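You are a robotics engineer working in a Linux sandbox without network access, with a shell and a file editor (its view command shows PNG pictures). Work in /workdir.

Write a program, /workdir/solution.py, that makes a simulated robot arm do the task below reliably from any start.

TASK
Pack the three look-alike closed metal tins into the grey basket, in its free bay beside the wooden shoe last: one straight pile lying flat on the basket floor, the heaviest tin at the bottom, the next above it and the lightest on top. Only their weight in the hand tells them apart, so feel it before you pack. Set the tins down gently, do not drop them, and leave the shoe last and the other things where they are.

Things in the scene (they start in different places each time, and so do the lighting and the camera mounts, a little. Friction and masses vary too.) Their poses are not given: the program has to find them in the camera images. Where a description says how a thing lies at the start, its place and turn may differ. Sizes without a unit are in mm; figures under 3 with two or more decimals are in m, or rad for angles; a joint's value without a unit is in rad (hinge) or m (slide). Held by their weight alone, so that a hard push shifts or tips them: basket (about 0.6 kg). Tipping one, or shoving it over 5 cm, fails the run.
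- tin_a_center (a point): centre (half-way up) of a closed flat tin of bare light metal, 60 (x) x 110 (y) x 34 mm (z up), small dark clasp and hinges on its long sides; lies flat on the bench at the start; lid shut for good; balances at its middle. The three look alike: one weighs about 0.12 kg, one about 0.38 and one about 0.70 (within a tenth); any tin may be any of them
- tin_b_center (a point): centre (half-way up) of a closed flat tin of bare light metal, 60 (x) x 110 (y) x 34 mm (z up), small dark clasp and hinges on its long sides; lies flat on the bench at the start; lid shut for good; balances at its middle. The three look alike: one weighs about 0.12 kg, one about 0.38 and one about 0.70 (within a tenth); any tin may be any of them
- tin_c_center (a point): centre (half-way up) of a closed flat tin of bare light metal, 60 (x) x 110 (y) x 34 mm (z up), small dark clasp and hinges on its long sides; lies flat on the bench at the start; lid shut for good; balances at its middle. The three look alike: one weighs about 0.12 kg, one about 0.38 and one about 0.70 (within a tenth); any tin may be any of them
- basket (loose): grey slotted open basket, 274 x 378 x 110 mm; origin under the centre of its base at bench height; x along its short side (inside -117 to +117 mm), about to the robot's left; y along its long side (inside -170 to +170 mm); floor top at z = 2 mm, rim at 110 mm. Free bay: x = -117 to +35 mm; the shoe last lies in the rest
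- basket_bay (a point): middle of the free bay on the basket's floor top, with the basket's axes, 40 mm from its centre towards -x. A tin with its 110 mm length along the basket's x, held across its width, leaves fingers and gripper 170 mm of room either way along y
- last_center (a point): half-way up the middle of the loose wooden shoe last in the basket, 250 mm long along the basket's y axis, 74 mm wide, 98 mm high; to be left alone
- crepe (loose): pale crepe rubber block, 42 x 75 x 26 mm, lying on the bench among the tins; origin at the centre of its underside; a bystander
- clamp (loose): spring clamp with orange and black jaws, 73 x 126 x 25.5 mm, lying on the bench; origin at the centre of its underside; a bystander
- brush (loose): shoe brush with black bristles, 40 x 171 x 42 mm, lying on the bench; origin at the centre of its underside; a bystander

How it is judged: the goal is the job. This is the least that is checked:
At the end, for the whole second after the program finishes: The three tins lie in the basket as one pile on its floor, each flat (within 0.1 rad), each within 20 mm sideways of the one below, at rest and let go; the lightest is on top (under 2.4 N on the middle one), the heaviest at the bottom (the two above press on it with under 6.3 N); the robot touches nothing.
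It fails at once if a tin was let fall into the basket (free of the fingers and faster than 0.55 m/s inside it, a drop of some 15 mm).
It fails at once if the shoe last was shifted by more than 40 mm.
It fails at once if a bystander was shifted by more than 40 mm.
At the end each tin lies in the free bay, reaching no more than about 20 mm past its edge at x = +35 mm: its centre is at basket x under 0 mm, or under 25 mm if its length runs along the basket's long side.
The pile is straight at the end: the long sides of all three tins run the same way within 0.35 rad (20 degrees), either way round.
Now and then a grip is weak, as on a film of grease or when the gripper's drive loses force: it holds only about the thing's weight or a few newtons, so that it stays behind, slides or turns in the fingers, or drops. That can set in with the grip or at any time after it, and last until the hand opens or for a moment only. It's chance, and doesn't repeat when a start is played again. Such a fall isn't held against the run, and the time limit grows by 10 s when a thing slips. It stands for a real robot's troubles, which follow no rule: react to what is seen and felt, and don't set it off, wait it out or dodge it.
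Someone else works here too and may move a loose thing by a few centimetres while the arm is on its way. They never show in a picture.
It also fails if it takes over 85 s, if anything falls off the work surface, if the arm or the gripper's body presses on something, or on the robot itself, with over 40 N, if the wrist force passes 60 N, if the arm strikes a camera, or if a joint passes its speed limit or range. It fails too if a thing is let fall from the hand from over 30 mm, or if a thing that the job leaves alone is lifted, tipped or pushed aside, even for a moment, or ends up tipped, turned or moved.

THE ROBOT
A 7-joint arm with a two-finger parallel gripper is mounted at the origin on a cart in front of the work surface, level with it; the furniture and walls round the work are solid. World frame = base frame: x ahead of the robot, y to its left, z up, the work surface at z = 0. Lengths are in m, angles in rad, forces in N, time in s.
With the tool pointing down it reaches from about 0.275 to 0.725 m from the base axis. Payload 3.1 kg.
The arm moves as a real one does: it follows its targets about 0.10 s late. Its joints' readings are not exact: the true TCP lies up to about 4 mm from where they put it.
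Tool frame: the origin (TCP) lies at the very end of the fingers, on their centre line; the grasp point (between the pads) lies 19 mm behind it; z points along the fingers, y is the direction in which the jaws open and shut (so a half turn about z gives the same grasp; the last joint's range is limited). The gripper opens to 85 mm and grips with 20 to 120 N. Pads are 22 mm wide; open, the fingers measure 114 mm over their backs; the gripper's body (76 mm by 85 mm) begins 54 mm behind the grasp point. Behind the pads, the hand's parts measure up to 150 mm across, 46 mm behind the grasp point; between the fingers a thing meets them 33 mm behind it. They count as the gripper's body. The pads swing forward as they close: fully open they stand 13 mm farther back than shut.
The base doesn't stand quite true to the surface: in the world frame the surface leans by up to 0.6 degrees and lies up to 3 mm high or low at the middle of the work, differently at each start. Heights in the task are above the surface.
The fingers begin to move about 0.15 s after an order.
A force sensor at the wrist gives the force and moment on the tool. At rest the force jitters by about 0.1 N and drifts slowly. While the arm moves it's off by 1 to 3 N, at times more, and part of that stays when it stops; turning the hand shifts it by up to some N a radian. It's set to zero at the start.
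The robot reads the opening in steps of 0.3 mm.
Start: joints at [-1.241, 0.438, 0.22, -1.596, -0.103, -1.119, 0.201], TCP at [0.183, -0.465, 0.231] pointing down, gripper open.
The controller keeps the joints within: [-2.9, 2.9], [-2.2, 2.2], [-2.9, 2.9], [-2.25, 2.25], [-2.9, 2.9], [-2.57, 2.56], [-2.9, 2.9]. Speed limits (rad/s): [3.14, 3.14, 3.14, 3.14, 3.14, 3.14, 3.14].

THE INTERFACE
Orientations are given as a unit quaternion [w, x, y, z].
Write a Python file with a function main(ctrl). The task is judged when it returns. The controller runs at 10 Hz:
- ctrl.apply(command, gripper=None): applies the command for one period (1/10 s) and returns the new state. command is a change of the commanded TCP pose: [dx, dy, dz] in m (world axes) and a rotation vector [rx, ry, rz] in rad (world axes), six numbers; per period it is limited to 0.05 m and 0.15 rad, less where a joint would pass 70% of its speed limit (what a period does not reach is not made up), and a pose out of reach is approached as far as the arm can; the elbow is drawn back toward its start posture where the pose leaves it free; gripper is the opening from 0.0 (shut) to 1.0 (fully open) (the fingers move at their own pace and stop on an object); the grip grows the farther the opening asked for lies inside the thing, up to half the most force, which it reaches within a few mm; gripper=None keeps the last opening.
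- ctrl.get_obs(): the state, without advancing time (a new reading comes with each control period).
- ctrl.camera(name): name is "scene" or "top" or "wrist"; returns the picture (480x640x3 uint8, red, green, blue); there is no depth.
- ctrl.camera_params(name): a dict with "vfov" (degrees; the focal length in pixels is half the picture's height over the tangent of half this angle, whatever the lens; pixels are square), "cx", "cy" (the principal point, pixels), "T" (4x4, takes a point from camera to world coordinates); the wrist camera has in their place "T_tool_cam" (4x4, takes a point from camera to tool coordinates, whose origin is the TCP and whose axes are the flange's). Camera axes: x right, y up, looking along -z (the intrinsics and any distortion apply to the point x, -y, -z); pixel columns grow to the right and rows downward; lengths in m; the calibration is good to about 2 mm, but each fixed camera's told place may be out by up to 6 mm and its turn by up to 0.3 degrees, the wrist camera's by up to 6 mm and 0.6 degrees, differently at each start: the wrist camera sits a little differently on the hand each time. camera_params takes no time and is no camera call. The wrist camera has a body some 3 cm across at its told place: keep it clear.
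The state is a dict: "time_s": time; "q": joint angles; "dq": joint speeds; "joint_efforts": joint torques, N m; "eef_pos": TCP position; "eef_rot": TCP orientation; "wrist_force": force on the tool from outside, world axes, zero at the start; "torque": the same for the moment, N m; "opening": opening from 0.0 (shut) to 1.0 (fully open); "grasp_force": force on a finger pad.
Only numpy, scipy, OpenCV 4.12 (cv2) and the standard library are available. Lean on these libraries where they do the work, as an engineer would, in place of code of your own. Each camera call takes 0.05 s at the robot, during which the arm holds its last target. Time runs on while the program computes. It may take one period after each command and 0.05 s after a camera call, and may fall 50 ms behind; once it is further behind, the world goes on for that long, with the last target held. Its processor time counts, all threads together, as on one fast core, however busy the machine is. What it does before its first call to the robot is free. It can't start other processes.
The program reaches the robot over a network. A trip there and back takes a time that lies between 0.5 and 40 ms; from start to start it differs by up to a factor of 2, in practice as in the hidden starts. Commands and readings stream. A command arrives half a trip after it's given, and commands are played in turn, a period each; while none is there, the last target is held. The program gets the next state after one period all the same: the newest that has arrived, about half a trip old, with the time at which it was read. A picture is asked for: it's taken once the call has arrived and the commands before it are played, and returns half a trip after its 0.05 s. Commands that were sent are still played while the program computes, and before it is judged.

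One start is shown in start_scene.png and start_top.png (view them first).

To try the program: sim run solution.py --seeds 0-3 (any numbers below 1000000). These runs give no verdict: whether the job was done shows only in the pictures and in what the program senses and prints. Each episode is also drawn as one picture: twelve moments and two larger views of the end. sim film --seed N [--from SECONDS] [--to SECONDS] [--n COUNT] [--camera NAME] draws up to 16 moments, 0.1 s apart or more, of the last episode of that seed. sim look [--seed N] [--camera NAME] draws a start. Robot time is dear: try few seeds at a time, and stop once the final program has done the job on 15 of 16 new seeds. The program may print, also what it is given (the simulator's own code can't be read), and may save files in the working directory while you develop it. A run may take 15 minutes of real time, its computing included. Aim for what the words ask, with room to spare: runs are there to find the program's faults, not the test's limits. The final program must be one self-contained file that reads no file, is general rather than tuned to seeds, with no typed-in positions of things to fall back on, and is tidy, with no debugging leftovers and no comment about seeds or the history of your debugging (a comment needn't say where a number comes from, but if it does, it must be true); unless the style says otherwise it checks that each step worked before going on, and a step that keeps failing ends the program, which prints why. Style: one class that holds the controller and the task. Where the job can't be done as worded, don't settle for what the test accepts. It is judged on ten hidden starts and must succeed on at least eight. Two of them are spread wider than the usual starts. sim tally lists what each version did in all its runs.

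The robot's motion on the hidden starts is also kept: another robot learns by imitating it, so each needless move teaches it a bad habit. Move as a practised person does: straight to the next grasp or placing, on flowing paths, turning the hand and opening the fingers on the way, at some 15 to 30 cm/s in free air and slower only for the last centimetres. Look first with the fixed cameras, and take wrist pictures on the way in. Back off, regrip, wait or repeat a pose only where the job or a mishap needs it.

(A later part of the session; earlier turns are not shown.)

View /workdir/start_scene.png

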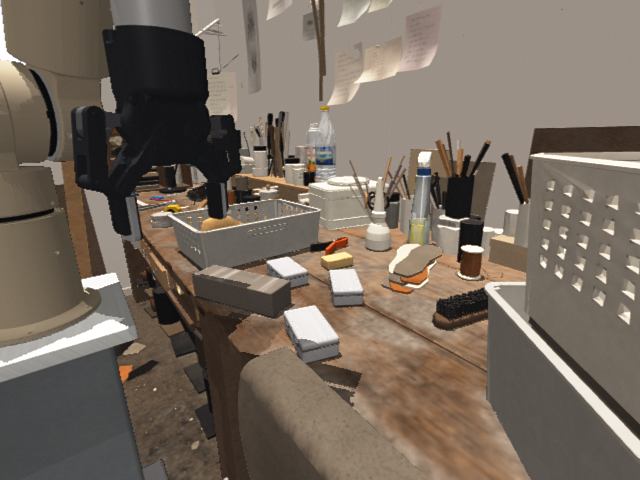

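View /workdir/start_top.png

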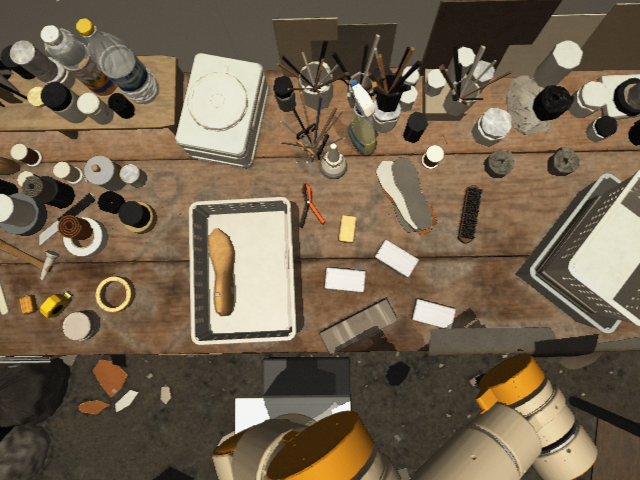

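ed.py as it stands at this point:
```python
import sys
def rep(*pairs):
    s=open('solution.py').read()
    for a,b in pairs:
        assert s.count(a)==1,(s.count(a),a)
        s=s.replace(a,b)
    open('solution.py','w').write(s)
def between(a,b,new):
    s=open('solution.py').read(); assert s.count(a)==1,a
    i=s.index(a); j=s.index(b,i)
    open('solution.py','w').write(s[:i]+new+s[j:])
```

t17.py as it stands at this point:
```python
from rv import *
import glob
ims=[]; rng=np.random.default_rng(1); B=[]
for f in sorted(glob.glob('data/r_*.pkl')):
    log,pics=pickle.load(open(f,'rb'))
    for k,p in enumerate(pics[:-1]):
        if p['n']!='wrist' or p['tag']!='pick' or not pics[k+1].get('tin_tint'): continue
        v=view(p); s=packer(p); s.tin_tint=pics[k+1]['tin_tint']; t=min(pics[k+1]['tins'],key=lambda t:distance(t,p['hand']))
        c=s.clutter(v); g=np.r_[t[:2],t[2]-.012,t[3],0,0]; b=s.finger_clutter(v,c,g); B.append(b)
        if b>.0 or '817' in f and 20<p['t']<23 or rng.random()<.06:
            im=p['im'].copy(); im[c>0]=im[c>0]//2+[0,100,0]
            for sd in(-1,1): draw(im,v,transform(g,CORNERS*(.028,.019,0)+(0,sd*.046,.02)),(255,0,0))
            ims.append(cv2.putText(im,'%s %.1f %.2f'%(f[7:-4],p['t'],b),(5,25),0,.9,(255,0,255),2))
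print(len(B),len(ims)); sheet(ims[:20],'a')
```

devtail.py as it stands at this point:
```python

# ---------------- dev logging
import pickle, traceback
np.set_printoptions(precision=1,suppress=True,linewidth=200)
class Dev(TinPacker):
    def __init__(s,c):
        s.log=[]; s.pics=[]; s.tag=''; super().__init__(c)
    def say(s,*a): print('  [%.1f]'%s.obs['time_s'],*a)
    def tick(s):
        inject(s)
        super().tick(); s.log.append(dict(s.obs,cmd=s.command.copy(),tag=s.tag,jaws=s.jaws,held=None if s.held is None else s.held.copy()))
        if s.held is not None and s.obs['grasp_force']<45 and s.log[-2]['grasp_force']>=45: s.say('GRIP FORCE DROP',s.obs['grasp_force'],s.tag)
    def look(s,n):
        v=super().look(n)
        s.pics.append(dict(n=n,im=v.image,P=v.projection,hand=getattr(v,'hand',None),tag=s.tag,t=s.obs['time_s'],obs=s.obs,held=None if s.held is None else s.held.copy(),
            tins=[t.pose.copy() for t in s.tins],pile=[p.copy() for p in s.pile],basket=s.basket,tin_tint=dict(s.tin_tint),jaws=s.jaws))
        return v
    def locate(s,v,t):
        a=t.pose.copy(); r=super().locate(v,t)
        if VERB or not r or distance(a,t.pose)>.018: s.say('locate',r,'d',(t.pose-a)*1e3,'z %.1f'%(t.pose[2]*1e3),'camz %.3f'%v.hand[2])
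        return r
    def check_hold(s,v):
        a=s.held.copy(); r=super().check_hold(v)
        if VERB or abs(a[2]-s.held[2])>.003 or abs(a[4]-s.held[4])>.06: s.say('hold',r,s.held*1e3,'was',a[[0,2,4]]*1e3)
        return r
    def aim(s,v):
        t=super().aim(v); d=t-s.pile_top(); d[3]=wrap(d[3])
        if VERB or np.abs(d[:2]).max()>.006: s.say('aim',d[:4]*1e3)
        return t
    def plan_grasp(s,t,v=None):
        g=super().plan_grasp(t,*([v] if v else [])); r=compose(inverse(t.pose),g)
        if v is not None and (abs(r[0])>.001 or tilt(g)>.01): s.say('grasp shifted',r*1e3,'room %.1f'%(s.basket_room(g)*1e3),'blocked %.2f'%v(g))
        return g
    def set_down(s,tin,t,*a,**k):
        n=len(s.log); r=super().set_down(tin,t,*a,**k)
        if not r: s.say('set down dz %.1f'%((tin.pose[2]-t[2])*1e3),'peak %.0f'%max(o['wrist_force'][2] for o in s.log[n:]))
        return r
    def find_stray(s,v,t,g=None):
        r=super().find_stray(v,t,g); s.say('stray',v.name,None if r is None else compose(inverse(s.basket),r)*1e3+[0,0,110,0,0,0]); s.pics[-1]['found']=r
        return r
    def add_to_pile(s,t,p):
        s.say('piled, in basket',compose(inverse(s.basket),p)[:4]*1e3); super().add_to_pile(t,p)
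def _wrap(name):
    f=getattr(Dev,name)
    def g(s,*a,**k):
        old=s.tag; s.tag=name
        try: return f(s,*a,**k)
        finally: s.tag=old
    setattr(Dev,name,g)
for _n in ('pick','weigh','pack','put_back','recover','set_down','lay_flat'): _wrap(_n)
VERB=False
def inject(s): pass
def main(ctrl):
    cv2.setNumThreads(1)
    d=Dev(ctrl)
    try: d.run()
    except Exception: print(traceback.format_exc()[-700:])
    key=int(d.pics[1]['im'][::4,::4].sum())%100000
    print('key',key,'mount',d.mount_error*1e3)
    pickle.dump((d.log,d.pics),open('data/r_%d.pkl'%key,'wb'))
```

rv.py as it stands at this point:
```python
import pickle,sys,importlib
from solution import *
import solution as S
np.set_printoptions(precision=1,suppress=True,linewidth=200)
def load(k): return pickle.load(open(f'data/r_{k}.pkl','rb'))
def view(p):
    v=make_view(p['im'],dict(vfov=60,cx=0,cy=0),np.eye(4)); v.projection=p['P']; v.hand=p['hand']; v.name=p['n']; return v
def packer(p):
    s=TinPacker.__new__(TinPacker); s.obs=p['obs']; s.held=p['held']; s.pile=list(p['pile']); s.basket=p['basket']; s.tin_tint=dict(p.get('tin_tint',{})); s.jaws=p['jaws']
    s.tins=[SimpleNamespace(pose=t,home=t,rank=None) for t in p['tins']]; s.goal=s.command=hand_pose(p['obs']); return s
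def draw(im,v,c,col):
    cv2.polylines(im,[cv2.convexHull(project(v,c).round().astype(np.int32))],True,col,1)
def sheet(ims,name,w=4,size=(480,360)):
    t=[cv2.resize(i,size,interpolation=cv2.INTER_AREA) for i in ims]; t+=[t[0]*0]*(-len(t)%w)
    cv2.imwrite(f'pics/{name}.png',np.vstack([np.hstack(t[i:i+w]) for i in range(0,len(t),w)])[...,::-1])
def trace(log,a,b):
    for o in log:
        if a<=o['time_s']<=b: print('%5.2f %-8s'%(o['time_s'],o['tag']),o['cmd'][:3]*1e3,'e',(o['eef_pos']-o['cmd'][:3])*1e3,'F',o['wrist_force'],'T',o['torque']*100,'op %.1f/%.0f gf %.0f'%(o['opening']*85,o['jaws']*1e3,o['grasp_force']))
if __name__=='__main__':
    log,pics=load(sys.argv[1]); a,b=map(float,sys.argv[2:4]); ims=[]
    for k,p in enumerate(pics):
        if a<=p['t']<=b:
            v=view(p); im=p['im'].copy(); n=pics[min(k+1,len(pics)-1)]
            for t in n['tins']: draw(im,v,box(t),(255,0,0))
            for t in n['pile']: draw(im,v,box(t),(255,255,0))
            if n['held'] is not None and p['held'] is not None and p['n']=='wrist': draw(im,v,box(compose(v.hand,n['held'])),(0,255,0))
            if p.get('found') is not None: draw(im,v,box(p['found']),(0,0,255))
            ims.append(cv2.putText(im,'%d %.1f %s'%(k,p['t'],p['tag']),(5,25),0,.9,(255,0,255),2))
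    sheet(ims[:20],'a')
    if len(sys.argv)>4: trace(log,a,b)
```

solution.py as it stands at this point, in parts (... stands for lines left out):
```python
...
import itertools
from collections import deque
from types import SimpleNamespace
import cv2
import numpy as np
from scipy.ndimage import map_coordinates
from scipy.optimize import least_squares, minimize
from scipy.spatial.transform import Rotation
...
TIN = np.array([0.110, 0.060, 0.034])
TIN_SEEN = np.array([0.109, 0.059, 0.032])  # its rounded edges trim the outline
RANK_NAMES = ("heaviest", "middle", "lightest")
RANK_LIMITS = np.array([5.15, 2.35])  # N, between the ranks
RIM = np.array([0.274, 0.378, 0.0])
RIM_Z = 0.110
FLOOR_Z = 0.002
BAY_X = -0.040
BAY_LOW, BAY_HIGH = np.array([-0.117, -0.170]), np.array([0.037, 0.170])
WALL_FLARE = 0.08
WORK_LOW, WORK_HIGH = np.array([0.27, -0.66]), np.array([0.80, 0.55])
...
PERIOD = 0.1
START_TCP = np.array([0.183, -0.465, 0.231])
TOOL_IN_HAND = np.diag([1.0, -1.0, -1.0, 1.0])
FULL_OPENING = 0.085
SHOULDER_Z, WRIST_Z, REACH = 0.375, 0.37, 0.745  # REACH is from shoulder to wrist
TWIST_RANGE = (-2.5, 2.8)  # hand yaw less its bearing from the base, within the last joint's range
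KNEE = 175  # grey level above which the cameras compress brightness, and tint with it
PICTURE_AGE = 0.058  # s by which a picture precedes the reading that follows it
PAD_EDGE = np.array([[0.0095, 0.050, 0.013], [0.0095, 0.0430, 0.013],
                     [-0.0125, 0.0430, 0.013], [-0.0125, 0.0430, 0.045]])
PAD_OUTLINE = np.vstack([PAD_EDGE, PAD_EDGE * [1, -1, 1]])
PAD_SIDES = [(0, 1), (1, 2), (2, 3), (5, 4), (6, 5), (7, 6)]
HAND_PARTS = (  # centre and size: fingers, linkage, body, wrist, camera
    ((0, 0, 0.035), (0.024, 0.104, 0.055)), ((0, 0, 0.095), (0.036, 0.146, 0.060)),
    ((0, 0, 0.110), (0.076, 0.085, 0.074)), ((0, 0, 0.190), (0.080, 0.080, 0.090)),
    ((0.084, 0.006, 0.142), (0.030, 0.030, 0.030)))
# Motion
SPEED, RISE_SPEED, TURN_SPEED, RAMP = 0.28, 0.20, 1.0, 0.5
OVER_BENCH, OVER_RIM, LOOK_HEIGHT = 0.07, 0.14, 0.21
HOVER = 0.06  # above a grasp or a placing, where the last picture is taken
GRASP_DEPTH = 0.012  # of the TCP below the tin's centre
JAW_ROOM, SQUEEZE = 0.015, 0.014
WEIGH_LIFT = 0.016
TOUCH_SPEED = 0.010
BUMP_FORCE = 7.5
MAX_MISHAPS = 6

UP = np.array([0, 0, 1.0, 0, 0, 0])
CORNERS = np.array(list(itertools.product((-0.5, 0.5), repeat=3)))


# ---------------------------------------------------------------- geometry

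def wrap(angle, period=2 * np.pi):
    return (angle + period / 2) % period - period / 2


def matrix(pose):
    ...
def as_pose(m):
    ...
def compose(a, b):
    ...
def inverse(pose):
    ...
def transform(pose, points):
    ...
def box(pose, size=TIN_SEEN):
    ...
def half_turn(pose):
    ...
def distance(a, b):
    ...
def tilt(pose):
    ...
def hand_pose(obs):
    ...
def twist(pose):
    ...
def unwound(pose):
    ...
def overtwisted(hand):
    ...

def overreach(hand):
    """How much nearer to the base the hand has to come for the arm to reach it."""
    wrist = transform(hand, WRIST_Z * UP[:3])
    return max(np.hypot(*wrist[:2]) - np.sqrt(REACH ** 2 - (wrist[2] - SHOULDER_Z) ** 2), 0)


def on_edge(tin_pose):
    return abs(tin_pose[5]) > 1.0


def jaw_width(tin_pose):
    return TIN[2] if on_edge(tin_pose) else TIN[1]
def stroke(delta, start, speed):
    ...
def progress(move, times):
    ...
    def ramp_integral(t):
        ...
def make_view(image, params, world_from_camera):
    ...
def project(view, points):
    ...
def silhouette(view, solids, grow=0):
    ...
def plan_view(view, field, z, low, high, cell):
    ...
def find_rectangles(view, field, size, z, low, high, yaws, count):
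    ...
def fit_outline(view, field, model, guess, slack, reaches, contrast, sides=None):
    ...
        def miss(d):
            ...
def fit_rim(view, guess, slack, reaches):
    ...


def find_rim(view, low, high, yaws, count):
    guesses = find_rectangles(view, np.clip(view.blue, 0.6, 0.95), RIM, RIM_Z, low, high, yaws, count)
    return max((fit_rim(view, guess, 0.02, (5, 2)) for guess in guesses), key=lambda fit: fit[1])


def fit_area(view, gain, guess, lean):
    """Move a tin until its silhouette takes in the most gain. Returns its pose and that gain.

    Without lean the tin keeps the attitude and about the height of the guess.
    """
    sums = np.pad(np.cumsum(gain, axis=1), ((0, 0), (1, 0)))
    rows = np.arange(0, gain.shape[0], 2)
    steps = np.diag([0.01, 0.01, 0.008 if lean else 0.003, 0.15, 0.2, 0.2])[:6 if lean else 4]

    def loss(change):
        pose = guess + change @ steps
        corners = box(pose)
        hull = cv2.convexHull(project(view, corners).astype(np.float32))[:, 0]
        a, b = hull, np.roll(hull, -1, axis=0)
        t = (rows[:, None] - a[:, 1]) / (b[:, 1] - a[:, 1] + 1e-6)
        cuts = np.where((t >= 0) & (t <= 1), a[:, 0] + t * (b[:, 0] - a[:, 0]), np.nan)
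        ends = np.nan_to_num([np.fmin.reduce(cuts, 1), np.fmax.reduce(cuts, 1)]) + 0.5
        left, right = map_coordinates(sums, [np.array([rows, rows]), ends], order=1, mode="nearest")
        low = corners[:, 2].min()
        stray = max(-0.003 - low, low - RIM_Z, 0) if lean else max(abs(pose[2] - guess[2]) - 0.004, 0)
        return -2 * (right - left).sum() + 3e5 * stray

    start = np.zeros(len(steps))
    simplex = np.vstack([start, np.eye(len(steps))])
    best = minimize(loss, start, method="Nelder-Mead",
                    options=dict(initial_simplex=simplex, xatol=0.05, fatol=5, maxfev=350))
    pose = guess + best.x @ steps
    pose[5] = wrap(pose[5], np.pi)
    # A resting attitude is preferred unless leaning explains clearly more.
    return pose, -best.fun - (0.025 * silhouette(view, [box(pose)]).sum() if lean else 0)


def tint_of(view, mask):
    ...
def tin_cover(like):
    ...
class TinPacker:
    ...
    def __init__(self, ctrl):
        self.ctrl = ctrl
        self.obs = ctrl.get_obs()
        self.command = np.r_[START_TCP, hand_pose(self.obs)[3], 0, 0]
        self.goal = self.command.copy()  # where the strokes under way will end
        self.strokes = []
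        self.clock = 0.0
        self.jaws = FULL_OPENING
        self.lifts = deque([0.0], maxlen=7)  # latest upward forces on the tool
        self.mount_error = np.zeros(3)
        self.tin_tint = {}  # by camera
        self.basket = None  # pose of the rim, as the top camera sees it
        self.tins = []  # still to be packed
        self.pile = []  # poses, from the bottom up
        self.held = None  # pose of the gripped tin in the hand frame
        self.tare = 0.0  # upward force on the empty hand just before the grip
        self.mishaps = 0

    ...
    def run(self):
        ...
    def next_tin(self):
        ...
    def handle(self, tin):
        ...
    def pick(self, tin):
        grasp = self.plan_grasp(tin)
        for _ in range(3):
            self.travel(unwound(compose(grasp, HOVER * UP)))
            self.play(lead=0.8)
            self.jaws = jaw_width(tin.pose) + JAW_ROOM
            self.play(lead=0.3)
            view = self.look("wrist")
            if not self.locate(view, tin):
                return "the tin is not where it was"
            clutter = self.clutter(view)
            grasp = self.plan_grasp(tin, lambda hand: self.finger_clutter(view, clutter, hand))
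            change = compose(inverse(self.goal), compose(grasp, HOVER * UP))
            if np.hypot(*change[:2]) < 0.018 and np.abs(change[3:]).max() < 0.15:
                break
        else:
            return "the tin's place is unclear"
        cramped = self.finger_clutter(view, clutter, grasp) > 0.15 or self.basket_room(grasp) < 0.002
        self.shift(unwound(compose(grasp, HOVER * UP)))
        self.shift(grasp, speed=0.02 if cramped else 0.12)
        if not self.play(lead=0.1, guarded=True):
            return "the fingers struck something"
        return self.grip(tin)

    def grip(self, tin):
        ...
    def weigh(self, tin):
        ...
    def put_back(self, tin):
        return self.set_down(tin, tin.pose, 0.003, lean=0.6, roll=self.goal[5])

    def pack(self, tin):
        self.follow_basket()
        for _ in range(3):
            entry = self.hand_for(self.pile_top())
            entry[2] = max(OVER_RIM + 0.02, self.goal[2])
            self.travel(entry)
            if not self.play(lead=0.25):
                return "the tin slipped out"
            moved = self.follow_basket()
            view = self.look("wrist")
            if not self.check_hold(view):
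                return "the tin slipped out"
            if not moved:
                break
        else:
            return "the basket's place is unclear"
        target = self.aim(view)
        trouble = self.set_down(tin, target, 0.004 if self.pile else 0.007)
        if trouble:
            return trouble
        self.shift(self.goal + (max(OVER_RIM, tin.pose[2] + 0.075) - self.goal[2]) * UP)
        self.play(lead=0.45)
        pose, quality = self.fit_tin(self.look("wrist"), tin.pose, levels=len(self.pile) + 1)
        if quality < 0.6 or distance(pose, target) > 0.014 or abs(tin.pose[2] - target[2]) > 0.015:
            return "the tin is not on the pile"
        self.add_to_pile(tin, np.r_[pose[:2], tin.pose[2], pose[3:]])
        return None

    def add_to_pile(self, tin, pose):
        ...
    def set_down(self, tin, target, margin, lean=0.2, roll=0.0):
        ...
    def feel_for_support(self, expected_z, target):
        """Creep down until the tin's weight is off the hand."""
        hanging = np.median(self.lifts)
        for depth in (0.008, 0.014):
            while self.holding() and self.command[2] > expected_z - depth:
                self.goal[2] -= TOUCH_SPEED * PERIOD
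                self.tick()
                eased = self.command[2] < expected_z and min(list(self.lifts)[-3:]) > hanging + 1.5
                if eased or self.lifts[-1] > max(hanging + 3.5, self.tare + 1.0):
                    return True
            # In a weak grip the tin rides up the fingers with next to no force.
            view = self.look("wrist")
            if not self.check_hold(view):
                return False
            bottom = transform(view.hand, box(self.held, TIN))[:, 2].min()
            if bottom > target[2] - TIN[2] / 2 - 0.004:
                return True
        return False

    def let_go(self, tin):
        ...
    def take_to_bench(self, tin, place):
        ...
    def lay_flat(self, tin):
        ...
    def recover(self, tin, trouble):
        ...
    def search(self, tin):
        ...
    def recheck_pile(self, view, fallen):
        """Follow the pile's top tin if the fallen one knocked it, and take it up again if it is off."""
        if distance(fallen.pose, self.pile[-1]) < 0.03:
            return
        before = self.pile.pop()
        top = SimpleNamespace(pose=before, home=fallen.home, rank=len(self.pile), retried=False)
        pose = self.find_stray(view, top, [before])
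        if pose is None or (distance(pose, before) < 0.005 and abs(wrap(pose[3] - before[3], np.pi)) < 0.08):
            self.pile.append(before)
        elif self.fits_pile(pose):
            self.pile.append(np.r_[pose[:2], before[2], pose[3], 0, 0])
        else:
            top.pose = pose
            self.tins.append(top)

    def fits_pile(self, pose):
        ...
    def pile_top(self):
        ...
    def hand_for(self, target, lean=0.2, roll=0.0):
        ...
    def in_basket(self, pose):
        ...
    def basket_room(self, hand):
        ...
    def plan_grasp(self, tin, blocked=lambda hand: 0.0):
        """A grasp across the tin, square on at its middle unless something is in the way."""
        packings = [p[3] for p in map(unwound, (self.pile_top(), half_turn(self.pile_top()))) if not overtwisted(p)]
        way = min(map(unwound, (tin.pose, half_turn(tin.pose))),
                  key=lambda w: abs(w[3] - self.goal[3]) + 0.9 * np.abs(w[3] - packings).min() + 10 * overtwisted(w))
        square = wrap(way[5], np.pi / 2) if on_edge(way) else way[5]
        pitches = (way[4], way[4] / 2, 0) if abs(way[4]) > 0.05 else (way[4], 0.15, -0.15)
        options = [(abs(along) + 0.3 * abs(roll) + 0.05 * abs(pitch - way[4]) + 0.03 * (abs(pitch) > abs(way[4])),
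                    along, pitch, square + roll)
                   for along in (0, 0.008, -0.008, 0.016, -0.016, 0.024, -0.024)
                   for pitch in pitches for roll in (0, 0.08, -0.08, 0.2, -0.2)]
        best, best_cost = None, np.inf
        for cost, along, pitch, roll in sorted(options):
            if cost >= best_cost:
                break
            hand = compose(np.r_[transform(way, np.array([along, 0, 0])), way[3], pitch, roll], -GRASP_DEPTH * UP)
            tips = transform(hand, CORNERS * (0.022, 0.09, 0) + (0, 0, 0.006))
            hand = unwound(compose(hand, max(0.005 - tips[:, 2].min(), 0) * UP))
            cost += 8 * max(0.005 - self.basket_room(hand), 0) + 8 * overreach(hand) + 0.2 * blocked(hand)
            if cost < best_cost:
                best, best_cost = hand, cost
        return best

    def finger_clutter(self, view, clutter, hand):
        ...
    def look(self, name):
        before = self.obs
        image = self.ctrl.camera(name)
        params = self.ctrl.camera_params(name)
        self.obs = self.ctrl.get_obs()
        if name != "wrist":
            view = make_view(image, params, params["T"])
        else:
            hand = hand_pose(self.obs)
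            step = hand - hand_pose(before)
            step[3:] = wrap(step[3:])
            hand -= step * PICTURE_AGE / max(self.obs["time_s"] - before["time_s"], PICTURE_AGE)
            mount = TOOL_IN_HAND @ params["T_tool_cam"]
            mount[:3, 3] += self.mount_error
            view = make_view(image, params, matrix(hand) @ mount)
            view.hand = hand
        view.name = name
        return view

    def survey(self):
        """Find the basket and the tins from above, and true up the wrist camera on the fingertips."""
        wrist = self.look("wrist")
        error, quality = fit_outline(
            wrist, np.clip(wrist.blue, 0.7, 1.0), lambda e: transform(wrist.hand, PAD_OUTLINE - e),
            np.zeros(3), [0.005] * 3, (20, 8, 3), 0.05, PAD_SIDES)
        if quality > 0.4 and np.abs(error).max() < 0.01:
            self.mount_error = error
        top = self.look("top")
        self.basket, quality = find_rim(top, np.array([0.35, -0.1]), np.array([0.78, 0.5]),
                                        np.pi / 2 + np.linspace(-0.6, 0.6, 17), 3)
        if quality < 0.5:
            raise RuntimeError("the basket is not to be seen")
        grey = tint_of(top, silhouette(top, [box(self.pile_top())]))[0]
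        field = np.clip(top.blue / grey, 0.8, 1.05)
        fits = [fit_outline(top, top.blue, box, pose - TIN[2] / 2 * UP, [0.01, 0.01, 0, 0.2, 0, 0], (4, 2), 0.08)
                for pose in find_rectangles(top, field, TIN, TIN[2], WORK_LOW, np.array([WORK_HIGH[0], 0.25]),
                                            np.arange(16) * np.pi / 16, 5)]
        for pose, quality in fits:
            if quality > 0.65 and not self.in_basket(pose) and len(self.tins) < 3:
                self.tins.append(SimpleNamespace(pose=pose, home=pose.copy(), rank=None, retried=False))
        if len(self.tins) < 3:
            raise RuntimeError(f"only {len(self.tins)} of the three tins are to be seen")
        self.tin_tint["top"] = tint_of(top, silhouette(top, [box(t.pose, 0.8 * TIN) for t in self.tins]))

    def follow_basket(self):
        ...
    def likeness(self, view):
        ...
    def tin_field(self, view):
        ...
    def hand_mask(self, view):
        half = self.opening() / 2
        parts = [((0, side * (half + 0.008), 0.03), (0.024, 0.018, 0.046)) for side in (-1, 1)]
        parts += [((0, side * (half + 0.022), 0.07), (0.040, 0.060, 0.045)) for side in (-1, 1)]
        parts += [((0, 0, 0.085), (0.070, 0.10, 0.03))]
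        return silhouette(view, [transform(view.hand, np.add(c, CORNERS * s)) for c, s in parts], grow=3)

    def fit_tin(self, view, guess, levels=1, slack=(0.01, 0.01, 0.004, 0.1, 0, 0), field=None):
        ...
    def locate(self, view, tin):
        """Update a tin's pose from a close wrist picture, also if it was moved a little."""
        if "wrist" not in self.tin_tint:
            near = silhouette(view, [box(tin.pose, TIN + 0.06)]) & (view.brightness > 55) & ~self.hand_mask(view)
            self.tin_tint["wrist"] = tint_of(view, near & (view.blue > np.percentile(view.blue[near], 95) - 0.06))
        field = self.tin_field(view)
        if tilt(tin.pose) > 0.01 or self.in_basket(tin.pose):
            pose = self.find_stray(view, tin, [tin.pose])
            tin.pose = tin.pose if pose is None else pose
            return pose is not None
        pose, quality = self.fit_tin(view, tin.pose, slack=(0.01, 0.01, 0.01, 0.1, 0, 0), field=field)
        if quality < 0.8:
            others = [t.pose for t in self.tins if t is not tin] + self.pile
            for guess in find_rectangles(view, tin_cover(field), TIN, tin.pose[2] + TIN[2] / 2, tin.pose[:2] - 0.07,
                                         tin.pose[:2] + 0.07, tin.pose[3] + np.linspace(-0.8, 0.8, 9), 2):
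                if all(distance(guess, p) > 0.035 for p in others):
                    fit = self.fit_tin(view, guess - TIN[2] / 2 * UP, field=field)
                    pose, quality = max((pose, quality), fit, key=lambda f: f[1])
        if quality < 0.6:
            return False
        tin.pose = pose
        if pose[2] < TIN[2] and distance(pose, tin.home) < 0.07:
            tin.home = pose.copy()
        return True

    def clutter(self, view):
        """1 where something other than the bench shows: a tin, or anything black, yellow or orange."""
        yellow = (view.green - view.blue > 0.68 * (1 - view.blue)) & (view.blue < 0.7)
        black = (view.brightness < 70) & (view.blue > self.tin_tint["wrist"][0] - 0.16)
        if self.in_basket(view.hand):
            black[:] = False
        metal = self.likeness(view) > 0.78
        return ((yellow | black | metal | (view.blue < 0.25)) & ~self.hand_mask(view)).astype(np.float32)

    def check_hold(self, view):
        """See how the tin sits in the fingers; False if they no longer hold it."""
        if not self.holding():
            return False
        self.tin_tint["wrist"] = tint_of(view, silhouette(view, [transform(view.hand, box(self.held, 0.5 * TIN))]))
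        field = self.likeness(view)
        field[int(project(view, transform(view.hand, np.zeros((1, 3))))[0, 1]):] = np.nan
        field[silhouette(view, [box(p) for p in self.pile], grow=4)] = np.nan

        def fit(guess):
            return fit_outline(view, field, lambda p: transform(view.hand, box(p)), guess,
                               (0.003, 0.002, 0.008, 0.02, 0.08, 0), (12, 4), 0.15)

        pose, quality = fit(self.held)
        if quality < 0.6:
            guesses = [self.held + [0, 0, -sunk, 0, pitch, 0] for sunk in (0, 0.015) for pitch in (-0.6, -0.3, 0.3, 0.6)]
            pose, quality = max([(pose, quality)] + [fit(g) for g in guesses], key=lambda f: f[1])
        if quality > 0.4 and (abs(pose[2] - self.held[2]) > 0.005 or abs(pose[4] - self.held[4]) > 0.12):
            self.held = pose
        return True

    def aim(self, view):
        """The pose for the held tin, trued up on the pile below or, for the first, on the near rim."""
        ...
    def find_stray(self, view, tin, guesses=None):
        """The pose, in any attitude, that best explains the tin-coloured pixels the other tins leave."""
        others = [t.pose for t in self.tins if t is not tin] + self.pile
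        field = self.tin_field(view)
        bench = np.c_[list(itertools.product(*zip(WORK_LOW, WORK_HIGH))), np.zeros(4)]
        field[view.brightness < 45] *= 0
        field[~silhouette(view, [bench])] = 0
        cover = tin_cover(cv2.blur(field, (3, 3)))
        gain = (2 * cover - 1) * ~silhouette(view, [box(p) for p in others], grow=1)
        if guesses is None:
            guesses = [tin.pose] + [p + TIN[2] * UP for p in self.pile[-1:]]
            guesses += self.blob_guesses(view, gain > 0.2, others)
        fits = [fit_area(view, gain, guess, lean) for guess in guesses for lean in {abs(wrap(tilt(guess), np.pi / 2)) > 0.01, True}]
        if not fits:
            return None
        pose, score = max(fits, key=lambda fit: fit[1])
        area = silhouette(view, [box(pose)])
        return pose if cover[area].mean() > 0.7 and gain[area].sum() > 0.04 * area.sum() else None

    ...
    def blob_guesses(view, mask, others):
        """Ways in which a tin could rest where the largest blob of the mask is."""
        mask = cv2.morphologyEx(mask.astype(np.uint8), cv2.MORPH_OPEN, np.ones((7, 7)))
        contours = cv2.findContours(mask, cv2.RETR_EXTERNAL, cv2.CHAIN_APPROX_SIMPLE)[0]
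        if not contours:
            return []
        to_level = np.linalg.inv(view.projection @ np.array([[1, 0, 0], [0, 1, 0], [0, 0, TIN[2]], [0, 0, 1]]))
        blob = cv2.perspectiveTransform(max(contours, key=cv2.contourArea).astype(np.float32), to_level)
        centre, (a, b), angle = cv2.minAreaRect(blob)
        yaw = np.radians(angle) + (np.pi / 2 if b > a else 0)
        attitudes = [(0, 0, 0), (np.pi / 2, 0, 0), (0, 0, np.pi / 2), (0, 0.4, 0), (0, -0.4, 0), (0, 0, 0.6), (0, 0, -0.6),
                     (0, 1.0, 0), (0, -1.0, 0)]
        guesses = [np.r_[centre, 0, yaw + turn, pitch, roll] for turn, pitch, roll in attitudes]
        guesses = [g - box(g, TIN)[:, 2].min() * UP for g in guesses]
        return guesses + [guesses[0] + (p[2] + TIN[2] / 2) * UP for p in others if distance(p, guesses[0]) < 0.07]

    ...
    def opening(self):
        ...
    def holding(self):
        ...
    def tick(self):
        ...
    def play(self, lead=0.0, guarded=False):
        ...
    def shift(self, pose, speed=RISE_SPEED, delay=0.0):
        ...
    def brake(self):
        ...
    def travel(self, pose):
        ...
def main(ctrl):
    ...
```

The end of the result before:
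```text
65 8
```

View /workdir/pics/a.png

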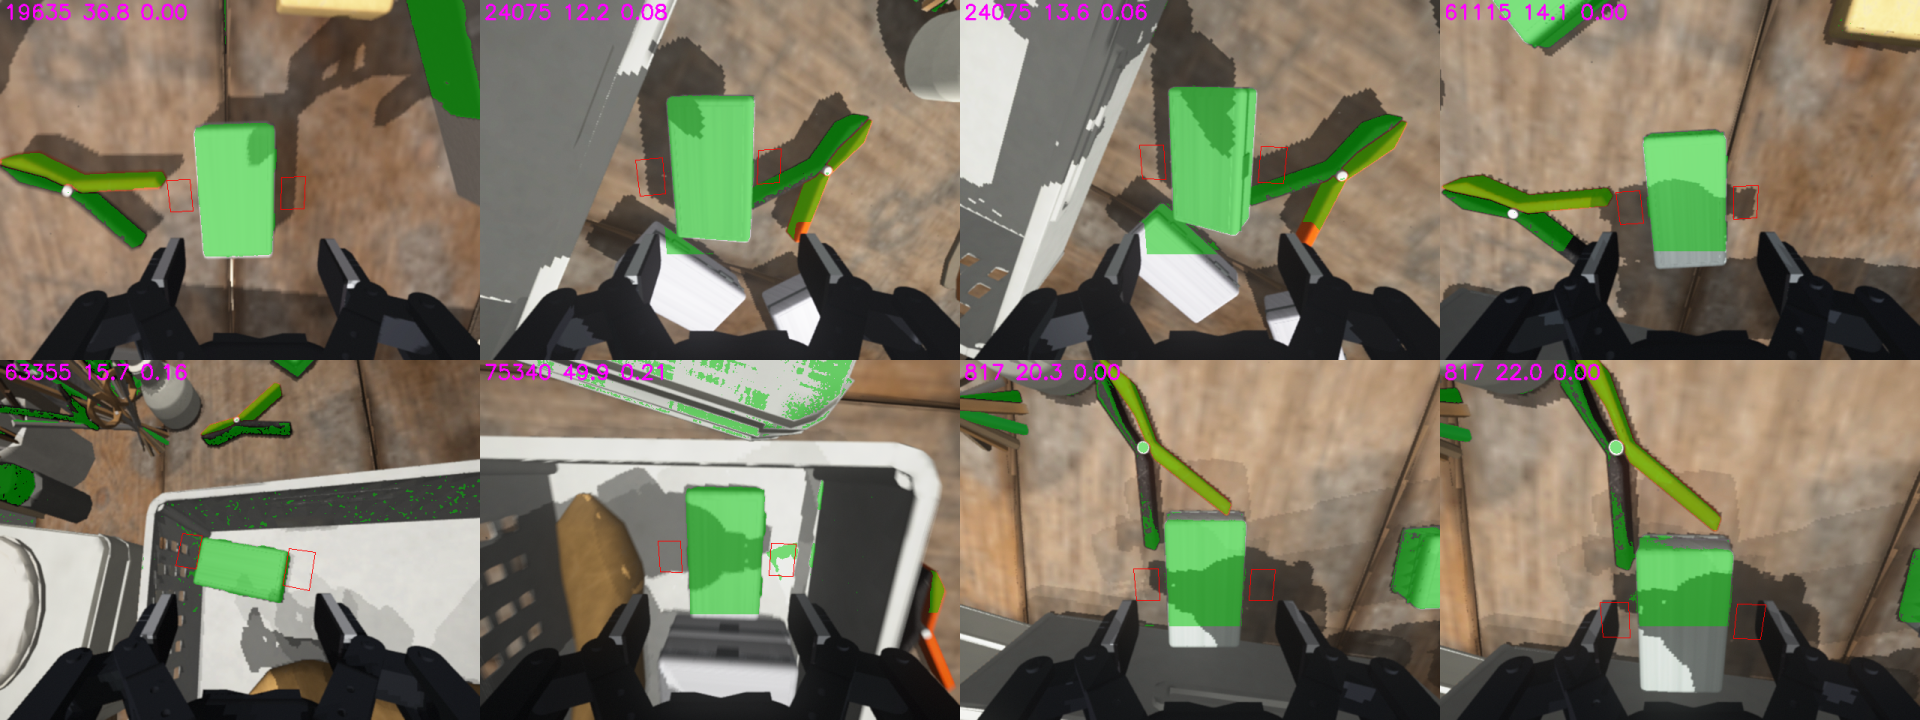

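```bash
cd /workdir; cat > e9.py <<'E'
from ed import *
between('''        yellow = (view.green''','''    def check_hold''','''        red, green, blue = cv2.split(cv2.blur(view.image, (3, 3)).astype(np.float32))
        found = (green - blue > 0.66 * (red - blue)) & (blue < 0.75 * red) | (blue < 0.25 * red)
        found |= self.likeness(view) > 0.78
        if not self.in_basket(view.hand):
            found |= (view.brightness < 75) & (view.blue > self.tin_tint["wrist"][0] - 0.16)
        return cv2.morphologyEx((found & ~self.hand_mask(view)).astype(np.float32), cv2.MORPH_OPEN, np.ones((3, 3)))

''')
rep(("parts += [((0, 0, 0.085), (0.070, 0.10, 0.03))]","parts += [((0, 0, 0.105), (0.076, 0.10, 0.02))]"),
("TOUCH_SPEED = 0.010","TOUCH_SPEED = 0.007"),
("self.set_down(tin, tin.pose, 0.003, lean","self.set_down(tin, tin.pose, 0.002, lean"),
("0.004 if self.pile else 0.007)","0.004 if self.pile else 0.006)"),
('''                eased = self.command[2] < expected_z and min(list(self.lifts)[-3:]) > hanging + 1.5
                if eased or self.lifts[-1] > max(hanging + 3.5, self.tare + 1.0):
''','''                eased = self.command[2] < expected_z and min(list(self.lifts)[-3:]) > hanging + 1.5
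                if eased or self.lifts[-1] > hanging + (2.2 if self.command[2] < expected_z + 0.002 else 3.5):
'''),
('''        cramped = self.finger_clutter(view, clutter, grasp) > 0.15 or self.basket_room(grasp) < 0.002
        self.shift(unwound(compose(grasp, HOVER * UP)))
        self.shift(grasp, speed=0.02 if cramped else 0.12)
        if not self.play(lead=0.1, guarded=True):
            return "the fingers struck something"
''','''        self.shift(unwound(compose(grasp, hover * UP)))
        blocked = self.finger_clutter(view, clutter, grasp) > 0.02
        if blocked or tin.struck or tilt(tin.pose) > 0.1 or self.basket_room(grasp) < 0.001:
            self.shift(unwound(compose(grasp, 0.03 * UP)), speed=0.06)
            if not self.play(lead=0.2, guarded=True):
                return "the hand struck something"
            self.shift(grasp, speed=0.015)
        else:
            self.shift(grasp, speed=0.12)
        if not self.play(lead=0.1, guarded=True):
            tin.struck.append(grasp)
            return "the fingers struck something"
        tin.struck = []
'''),
('''        grasp = self.plan_grasp(tin)
''','''        grasp = self.plan_grasp(tin)
        hover = 1.6 * HOVER if tilt(tin.pose) > 0.1 or self.in_basket(tin.pose) else HOVER
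'''),
("self.travel(unwound(compose(grasp, HOVER * UP)))","self.travel(unwound(compose(grasp, hover * UP)))"),
("change = compose(inverse(self.goal), compose(grasp, HOVER * UP))","change = compose(inverse(self.goal), compose(grasp, hover * UP))"),
('''        options = [(abs(along) + 0.3 * abs(roll) + 0.05 * abs(pitch - way[4]) + 0.03 * (abs(pitch) > abs(way[4])),
                    along, pitch, square + roll)
                   for along in (0, 0.008, -0.008, 0.016, -0.016, 0.024, -0.024)
''','''        options = [(abs(along) + 3 * abs(aside) + 0.3 * abs(roll) + 0.05 * abs(pitch - way[4])
                    + 0.03 * (abs(pitch) > abs(way[4])), along, aside, pitch, square + roll)
                   for along in (0, 0.008, -0.008, 0.016, -0.016, 0.024, -0.024) for aside in (0, 0.004, -0.004)
'''),
("for cost, along, pitch, roll in sorted","for cost, along, aside, pitch, roll in sorted"),
('''            hand = compose(np.r_[transform(way, np.array([along, 0, 0])), way[3], pitch, roll], -GRASP_DEPTH * UP)
''','''            hand = compose(np.r_[way[:4], pitch, roll], [0, aside, -GRASP_DEPTH, 0, 0, 0])
            hand[:3] += along * matrix(way)[:3, 0]
'''),
(''' + 8 * overreach(hand) + 0.2 * blocked(hand)
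''',''' + 8 * overreach(hand)
            cost += min(blocked(hand), 0.05) + 0.3 * blocked(hand) + sum(0.05 for h in tin.struck if distance(h, hand) < 0.012)
'''),
("SimpleNamespace(pose=pose, home=pose.copy(), rank=None, retried=False)","new_tin(pose, pose.copy())"),
("SimpleNamespace(pose=before, home=fallen.home, rank=len(self.pile), retried=False)","new_tin(before, fallen.home, len(self.pile))"),
('''def on_edge(''','''def new_tin(pose, home, rank=None):
    """home is a free place for it on the bench; rank counts from the heaviest; struck lists failed grasps."""
    return SimpleNamespace(pose=pose, home=home, rank=rank, retried=False, struck=[])


def on_edge('''),
# top camera offset
('''            view = make_view(image, params, params["T"])
''','''            view = make_view(image, params, matrix(self.top_error) @ params["T"])
'''),
("        self.tin_tint = {}","        self.top_error = np.zeros(6)  # of the top camera, against the wrist camera\n        self.tin_tint = {}"),
('''        if quality < 0.6:
            return False
        tin.pose = pose
''','''        if quality < 0.6:
            return False
        if not self.top_error.any() and not self.pile and quality > 0.8 and distance(pose, tin.pose) < 0.014:
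            self.top_error[:2] = pose[:2] - tin.pose[:2]
            self.basket = self.basket + self.top_error
            for other in self.tins:
                if other.rank is None:
                    other.pose, other.home = other.pose + self.top_error, other.home + self.top_error
        tin.pose = pose
'''),
("self.basket = None  # pose of the rim, as the top camera sees it","self.basket = None  # pose of its rim"),
# stray prior
("def fit_area(view, gain, guess, lean):","def fit_area(view, gain, guess, lean, others):"),
('''    Without lean the tin keeps the attitude and about the height of the guess.
''','''    Without lean the tin keeps the attitude and about the height of the guess. It is kept out of
    the bench and of the tins at the poses in others.
'''),
('''        return -2 * (right - left).sum() + 3e5 * stray
''','''        inner = transform(pose, LATTICE * TIN)
        for m in to_others:
            stray += max((TIN / 2 - np.abs(inner @ m[:3, :3].T + m[:3, 3])).min(1).max() - 0.006, 0)
        return -2 * (right - left).sum() + 3e5 * stray
'''),
('''    rows = np.arange(0, gain''','''    to_others = [np.linalg.inv(matrix(p)) for p in others if distance(p, guess) < 0.15]
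    rows = np.arange(0, gain'''),
("CORNERS = np.array(list(itertools.product((-0.5, 0.5), repeat=3)))\n","CORNERS = np.array(list(itertools.product((-0.5, 0.5), repeat=3)))\nLATTICE = np.array(list(itertools.product(np.linspace(-0.5, 0.5, 5), repeat=3)))\n"),
("        fits = [fit_area(view, gain, guess, lean) for guess in guesses for lean in","        fits = [fit_area(view, gain, guess, lean, others) for guess in guesses\n                for lean in"),
("        return guesses + [guesses[0] + (p[2] + TIN[2] / 2) * UP for p in others if distance(p, guesses[0]) < 0.07]",
"""        tops = [p[2] + TIN[2] / 2 for p in others if distance(p, guesses[0]) < 0.08]
        return guesses + [g + max(tops) * UP for g in guesses[:5] if tops]"""),
)
rep(("min(blocked(hand), 0.05) + 0.3 * blocked(hand) + sum(0.05 for h in tin.struck if distance(h, hand) < 0.012)","sum(0.05 for h in tin.struck if distance(h, hand) < 0.012) + 0.4 * np.sqrt(blocked(hand))"))
E
python3 e9.py; python3 t17.py
python3 - <<'E'
s=open('devtail.py').read()
s=s.replace("""    except Exception: print(traceback.format_exc()[-700:])
    key=""","""    except RuntimeError as e: print('STOPPED',e)
    except Exception: print(traceback.format_exc()[-700:])
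    finally: dump(d)
def dump(d):
    key=""")
open('devtail.py','w').write(s)
s=open('rv.py').read().replace("SimpleNamespace(pose=t,home=t,rank=None)","new_tin(t,t)").replace("s.jaws=p['jaws']","s.jaws=p['jaws']; s.top_error=np.zeros(6)")
open('rv.py','w').write(s)
E
cat solution.py devtail.py > dev.py; sim run dev.py --seeds 21-32 | grep -v drawn
```

View /workdir/pics/a.png

```text
65 8
seed 21: ran (37.41 s, 0.08 s of it while the program computed)
  peaks (forces smoothed over 0.04 s; joint_speed as a share of its limit): {'wrist_N': 14.95, 'joint_speed': 0.36}
  printed:
    A tin weighs 6.3 N: the heaviest.
      [10.9] set down dz -2.4 peak 5
      [11.8] piled, in basket [  -42.9    -0.3   -93.4 -3132. ]
    A tin weighs 1.2 N: the lightest.
      [17.8] set down dz -0.0 peak 16
    A tin weighs 3.8 N: the middle.
      [26.7] set down dz -0.3 peak 4
      [27.4] piled, in basket [  -42.9    -0.4   -59.7 -3129.8]
      [35.0] set down dz 0.3 peak 6
      [35.6] piled, in basket [  -42.9     1.6   -25.4 -3127.9]
    Done: the three tins are piled in the basket.
    key 93486 mount [-3.2  0.4 -1.5]
seed 22: ran (38.03 s, 0.08 s of it while the program computed)
  peaks (forces smoothed over 0.04 s; joint_speed as a share of its limit): {'wrist_N': 26.84, 'joint_speed': 0.26}
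  printed:
    A tin weighs 0.9 N: the lightest.
      [5.4] set down dz 4.1 peak 14
    A tin weighs 7.0 N: the heaviest.
      [15.7] set down dz -5.0 peak 10
      [16.6] piled, in basket [  -40.1    -0.7   -96.  -3124.7]
    A tin weighs 3.7 N: the middle.
      [25.1] set down dz 5.0 peak 13
      [25.7] piled, in basket [  -40.3    -0.5   -57.  -3114.2]
      [35.6] set down dz -3.6 peak 13
      [36.2] piled, in basket [  -42.7    -0.4   -26.6 -3113.6]
    Done: the three tins are piled in the basket.
    key 55439 mount [1.2 1.1 2.1]
seed 23: ran (37.83 s, 0.08 s of it while the program computed)
  peaks (forces smoothed over 0.04 s; joint_speed as a share of its limit): {'wrist_N': 24.4, 'joint_speed': 0.29}
  printed:
    A tin weighs 3.8 N: the middle.
      [6.1] set down dz 0.0 peak 15
    A tin weighs 6.8 N: the heaviest.
      [15.7] set down dz -1.7 peak 9
      [16.6] piled, in basket [  -39.9     0.3   -92.7 -3141. ]
      [25.8] set down dz 2.1 peak 15
      [26.5] piled, in basket [ -40.     0.1  -56.6 3141.2]
    A tin weighs 1.3 N: the lightest.
      [35.4] set down dz -0.8 peak 18
      [36.0] piled, in basket [ -42.     0.6  -23.4 3140.5]
    Done: the three tins are piled in the basket.
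    key 62944 mount [-0.2  0.6 -4.9]
seed 24: ran (39.58 s, 0.09 s of it while the program computed)
  peaks (forces smoothed over 0.04 s; joint_speed as a share of its limit): {'wrist_N': 11.33, 'joint_speed': 0.37}
  printed:
    A tin weighs 4.0 N: the middle.
      [5.4] set down dz 3.6 peak 9
    A tin weighs 7.2 N: the heaviest.
      [15.2] set down dz 1.4 peak 3
      [16.0] piled, in basket [  -40.6    -0.7   -89.6 -3139.8]
      [26.7] set down dz 1.7 peak 7
      [27.4] piled, in basket [ -43.2   -1.5  -53.9 3140.8]
    A tin weighs 1.1 N: the lightest.
      [37.2] set down dz 0.2 peak 9
      [37.8] piled, in basket [ -40.8   -1.9  -19.8 3137.6]
    Done: the three tins are piled in the basket.
    key 71988 mount [-5.4 -4.2  2.2]
seed 25: ran (39.43 s, 0.08 s of it while the program computed)
  peaks (forces smoothed over 0.04 s; joint_speed as a share of its limit): {'wrist_N': 22.2, 'joint_speed': 0.43}
  printed:
    A tin weighs 0.9 N: the lightest.
      [6.0] set down dz 0.1 peak 14
    A tin weighs 6.5 N: the heaviest.
      [15.9] set down dz -1.8 peak 8
      [16.8] piled, in basket [  -38.7    -1.1   -92.8 -3140.2]
    A tin weighs 3.6 N: the middle.
      [27.0] set down dz 1.8 peak 11
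      [27.6] piled, in basket [-42.8   0.8 -57.    3.5]
      [37.0] set down dz 0.5 peak 16
      [37.6] piled, in basket [-43.3   1.2 -22.5   7.9]
    Done: the three tins are piled in the basket.
    key 90299 mount [ 1.2 -3.4 -0.8]
seed 26: ran (39.38 s, 0.1 s of it while the program computed)
  peaks (forces smoothed over 0.04 s; joint_speed as a share of its limit): {'wrist_N': 28.36, 'joint_speed': 0.48}
  printed:
    A tin weighs 3.6 N: the middle.
      [6.0] set down dz 0.1 peak 10
    A tin weighs 6.6 N: the heaviest.
      [16.6] set down dz -7.2 peak 6
      [17.5] piled, in basket [ -38.9   39.6  -98.2 3131.9]
      [26.9] set down dz 1.3 peak 8
      [27.6] piled, in basket [ -38.9   39.4  -62.9 3125.8]
    A tin weighs 1.1 N: the lightest.
      [37.0] set down dz -1.4 peak 11
      [37.5] piled, in basket [ -39.2   38.6  -30.3 3127.9]
    Done: the three tins are piled in the basket.
    key 41666 mount [ 3.3 -1.1 -1.8]
seed 27: ran (42.55 s, 0.09 s of it while the program computed)
  peaks (forces smoothed over 0.04 s; joint_speed as a share of its limit): {'wrist_N': 22.7, 'joint_speed': 0.36}
  printed:
    A tin weighs 3.6 N: the middle.
      [6.2] set down dz 0.1 peak 8
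      [7.9] grasp shifted [  -16.      0.    -12.  -3141.6     0.      0. ] room 154.7 blocked 0.00
    A tin weighs 1.0 N: the lightest.
      [12.1] set down dz 0.0 peak 10
    A tin weighs 6.8 N: the heaviest.
      [21.1] set down dz 0.5 peak 9
      [22.0] piled, in basket [  -41.2     0.2   -90.5 -3137.7]
      [31.2] set down dz 2.0 peak 14
      [31.9] piled, in basket [  -47.4     0.8   -54.4 -3137.3]
      [40.1] set down dz -0.1 peak 15
      [40.7] piled, in basket [  -44.6     2.3   -20.5 -3132.3]
    Done: the three tins are piled in the basket.
    key 79661 mount [-1.3  3.8  2.1]
seed 28: ran (37.06 s, 0.07 s of it while the program computed)
  peaks (forces smoothed over 0.04 s; joint_speed as a share of its limit): {'wrist_N': 12.29, 'joint_speed': 0.43}
  printed:
    A tin weighs 7.1 N: the heaviest.
      [10.1] set down dz 2.3 peak 0
      [10.9] piled, in basket [ -39.8    0.7  -88.7 3136.5]
    A tin weighs 1.0 N: the lightest.
      [16.7] set down dz 0.0 peak 13
    A tin weighs 3.6 N: the middle.
      [26.6] set down dz -1.1 peak 2
      [27.3] piled, in basket [ -43.3    0.   -55.8 3139.1]
      [34.7] set down dz 1.0 peak 8
      [35.2] piled, in basket [ -40.2    1.3  -20.8 3137.2]
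    Done: the three tins are piled in the basket.
    key 39567 mount [-3.6 -2.4  2.6]
seed 29: ran (34.02 s, 0.08 s of it while the program computed)
  peaks (forces smoothed over 0.04 s; joint_speed as a share of its limit): {'wrist_N': 11.07, 'joint_speed': 0.29}
  printed:
    A tin weighs 6.5 N: the heaviest.
      [11.3] set down dz -4.4 peak 4
      [12.2] piled, in basket [  -38.1    18.9   -95.4 -3127.2]
    A tin weighs 3.9 N: the middle.
      [21.2] set down dz 0.3 peak 8
      [21.9] piled, in basket [  -38.     18.1   -61.1 -3129.7]
    A tin weighs 1.3 N: the lightest.
      [31.6] set down dz -0.6 peak 8
      [32.2] piled, in basket [  -37.9    17.4   -27.7 -3125.9]
    Done: the three tins are piled in the basket.
    key 20314 mount [ 1.8  1.  -2.7]
seed 30: ran (38.53 s, 0.09 s of it while the program computed)
  peaks (forces smoothed over 0.04 s; joint_speed as a share of its limit): {'wrist_N': 29.15, 'joint_speed': 0.4}
  printed:
    A tin weighs 6.9 N: the heaviest.
      [11.6] set down dz -5.1 peak 10
      [12.5] piled, in basket [  -36.6    -0.6   -96.1 -3139.6]
    A tin weighs 1.1 N: the lightest.
      [18.4] set down dz 0.1 peak 9
    A tin weighs 3.7 N: the middle.
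      [27.5] set down dz 0.5 peak 6
      [28.1] piled, in basket [  -36.7    -1.9   -61.6 -3138.7]
      [36.1] set down dz -1.0 peak 10
      [36.7] piled, in basket [  -36.7    -1.7   -28.6 -3139.3]
    Done: the three tins are piled in the basket.
    key 95478 mount [2.7 0.4 2.7]
seed 31: ran (47.7 s, 0.07 s of it while the program computed)
  peaks (forces smoothed over 0.04 s; joint_speed as a share of its limit): {'wrist_N': 13.87, 'joint_speed': 0.34}
  printed:
    A tin weighs 1.3 N: the lightest.
      [5.7] set down dz 0.0 peak 12
      [9.0] GRIP FORCE DROP 5.497789280489087 weigh
      [10.1] hold True [-2.1  0.1 -2.9 -5.7 23.6  0. ] was [-0.8 10.9  3.1]
      [11.8] hold True [-4.8 -0.2  3.9 -1.5  4.4  0. ] was [-2.1 -2.9 23.6]
      [12.2] set down dz 0.2 peak 1
    Mishap: the tin slid in the fingers.
    A tin weighs 6.5 N: the heaviest.
      [21.6] set down dz -1.3 peak 7
      [22.4] piled, in basket [  -40.4     0.7   -92.3 -3141.1]
    A tin weighs 3.7 N: the middle.
      [31.5] set down dz 3.1 peak 8
      [32.1] piled, in basket [ -40.5    1.5  -55.2 3138. ]
      [36.8] GRIP FORCE DROP 6.966753825545311 pack
    Mishap: the tin slipped out.
      [45.3] set down dz -0.8 peak 7
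      [45.9] piled, in basket [ -40.6    2.2  -22.1 3134.8]
    Done: the three tins are piled in the basket.
    key 49121 mount [-4.4  4.4 -0.8]
seed 32: ran (43.99 s, 0.14 s of it while the program computed)
  peaks (forces smoothed over 0.04 s; joint_speed as a share of its limit): {'wrist_N': 15.82, 'joint_speed': 0.33}
  printed:
    A tin weighs 1.1 N: the lightest.
      [6.1] set down dz 0.0 peak 13
    A tin weighs 3.8 N: the middle.
      [11.9] set down dz 0.0 peak 3
    A tin weighs 6.6 N: the heaviest.
      [21.7] set down dz -2.6 peak 3
      [22.6] piled, in basket [ -44.    -0.1  -93.6 3140.6]
      [31.1] set down dz 4.4 peak 8
      [31.8] piled, in basket [ -43.9   -1.   -55.2 3131.5]
      [41.6] set down dz -3.3 peak 16
      [42.2] piled, in basket [ -43.9   -1.3  -24.5 3133.8]
    Done: the three tins are piled in the basket.
    key 90560 mount [-1.8 -0.7 -2.4]
12 run
```

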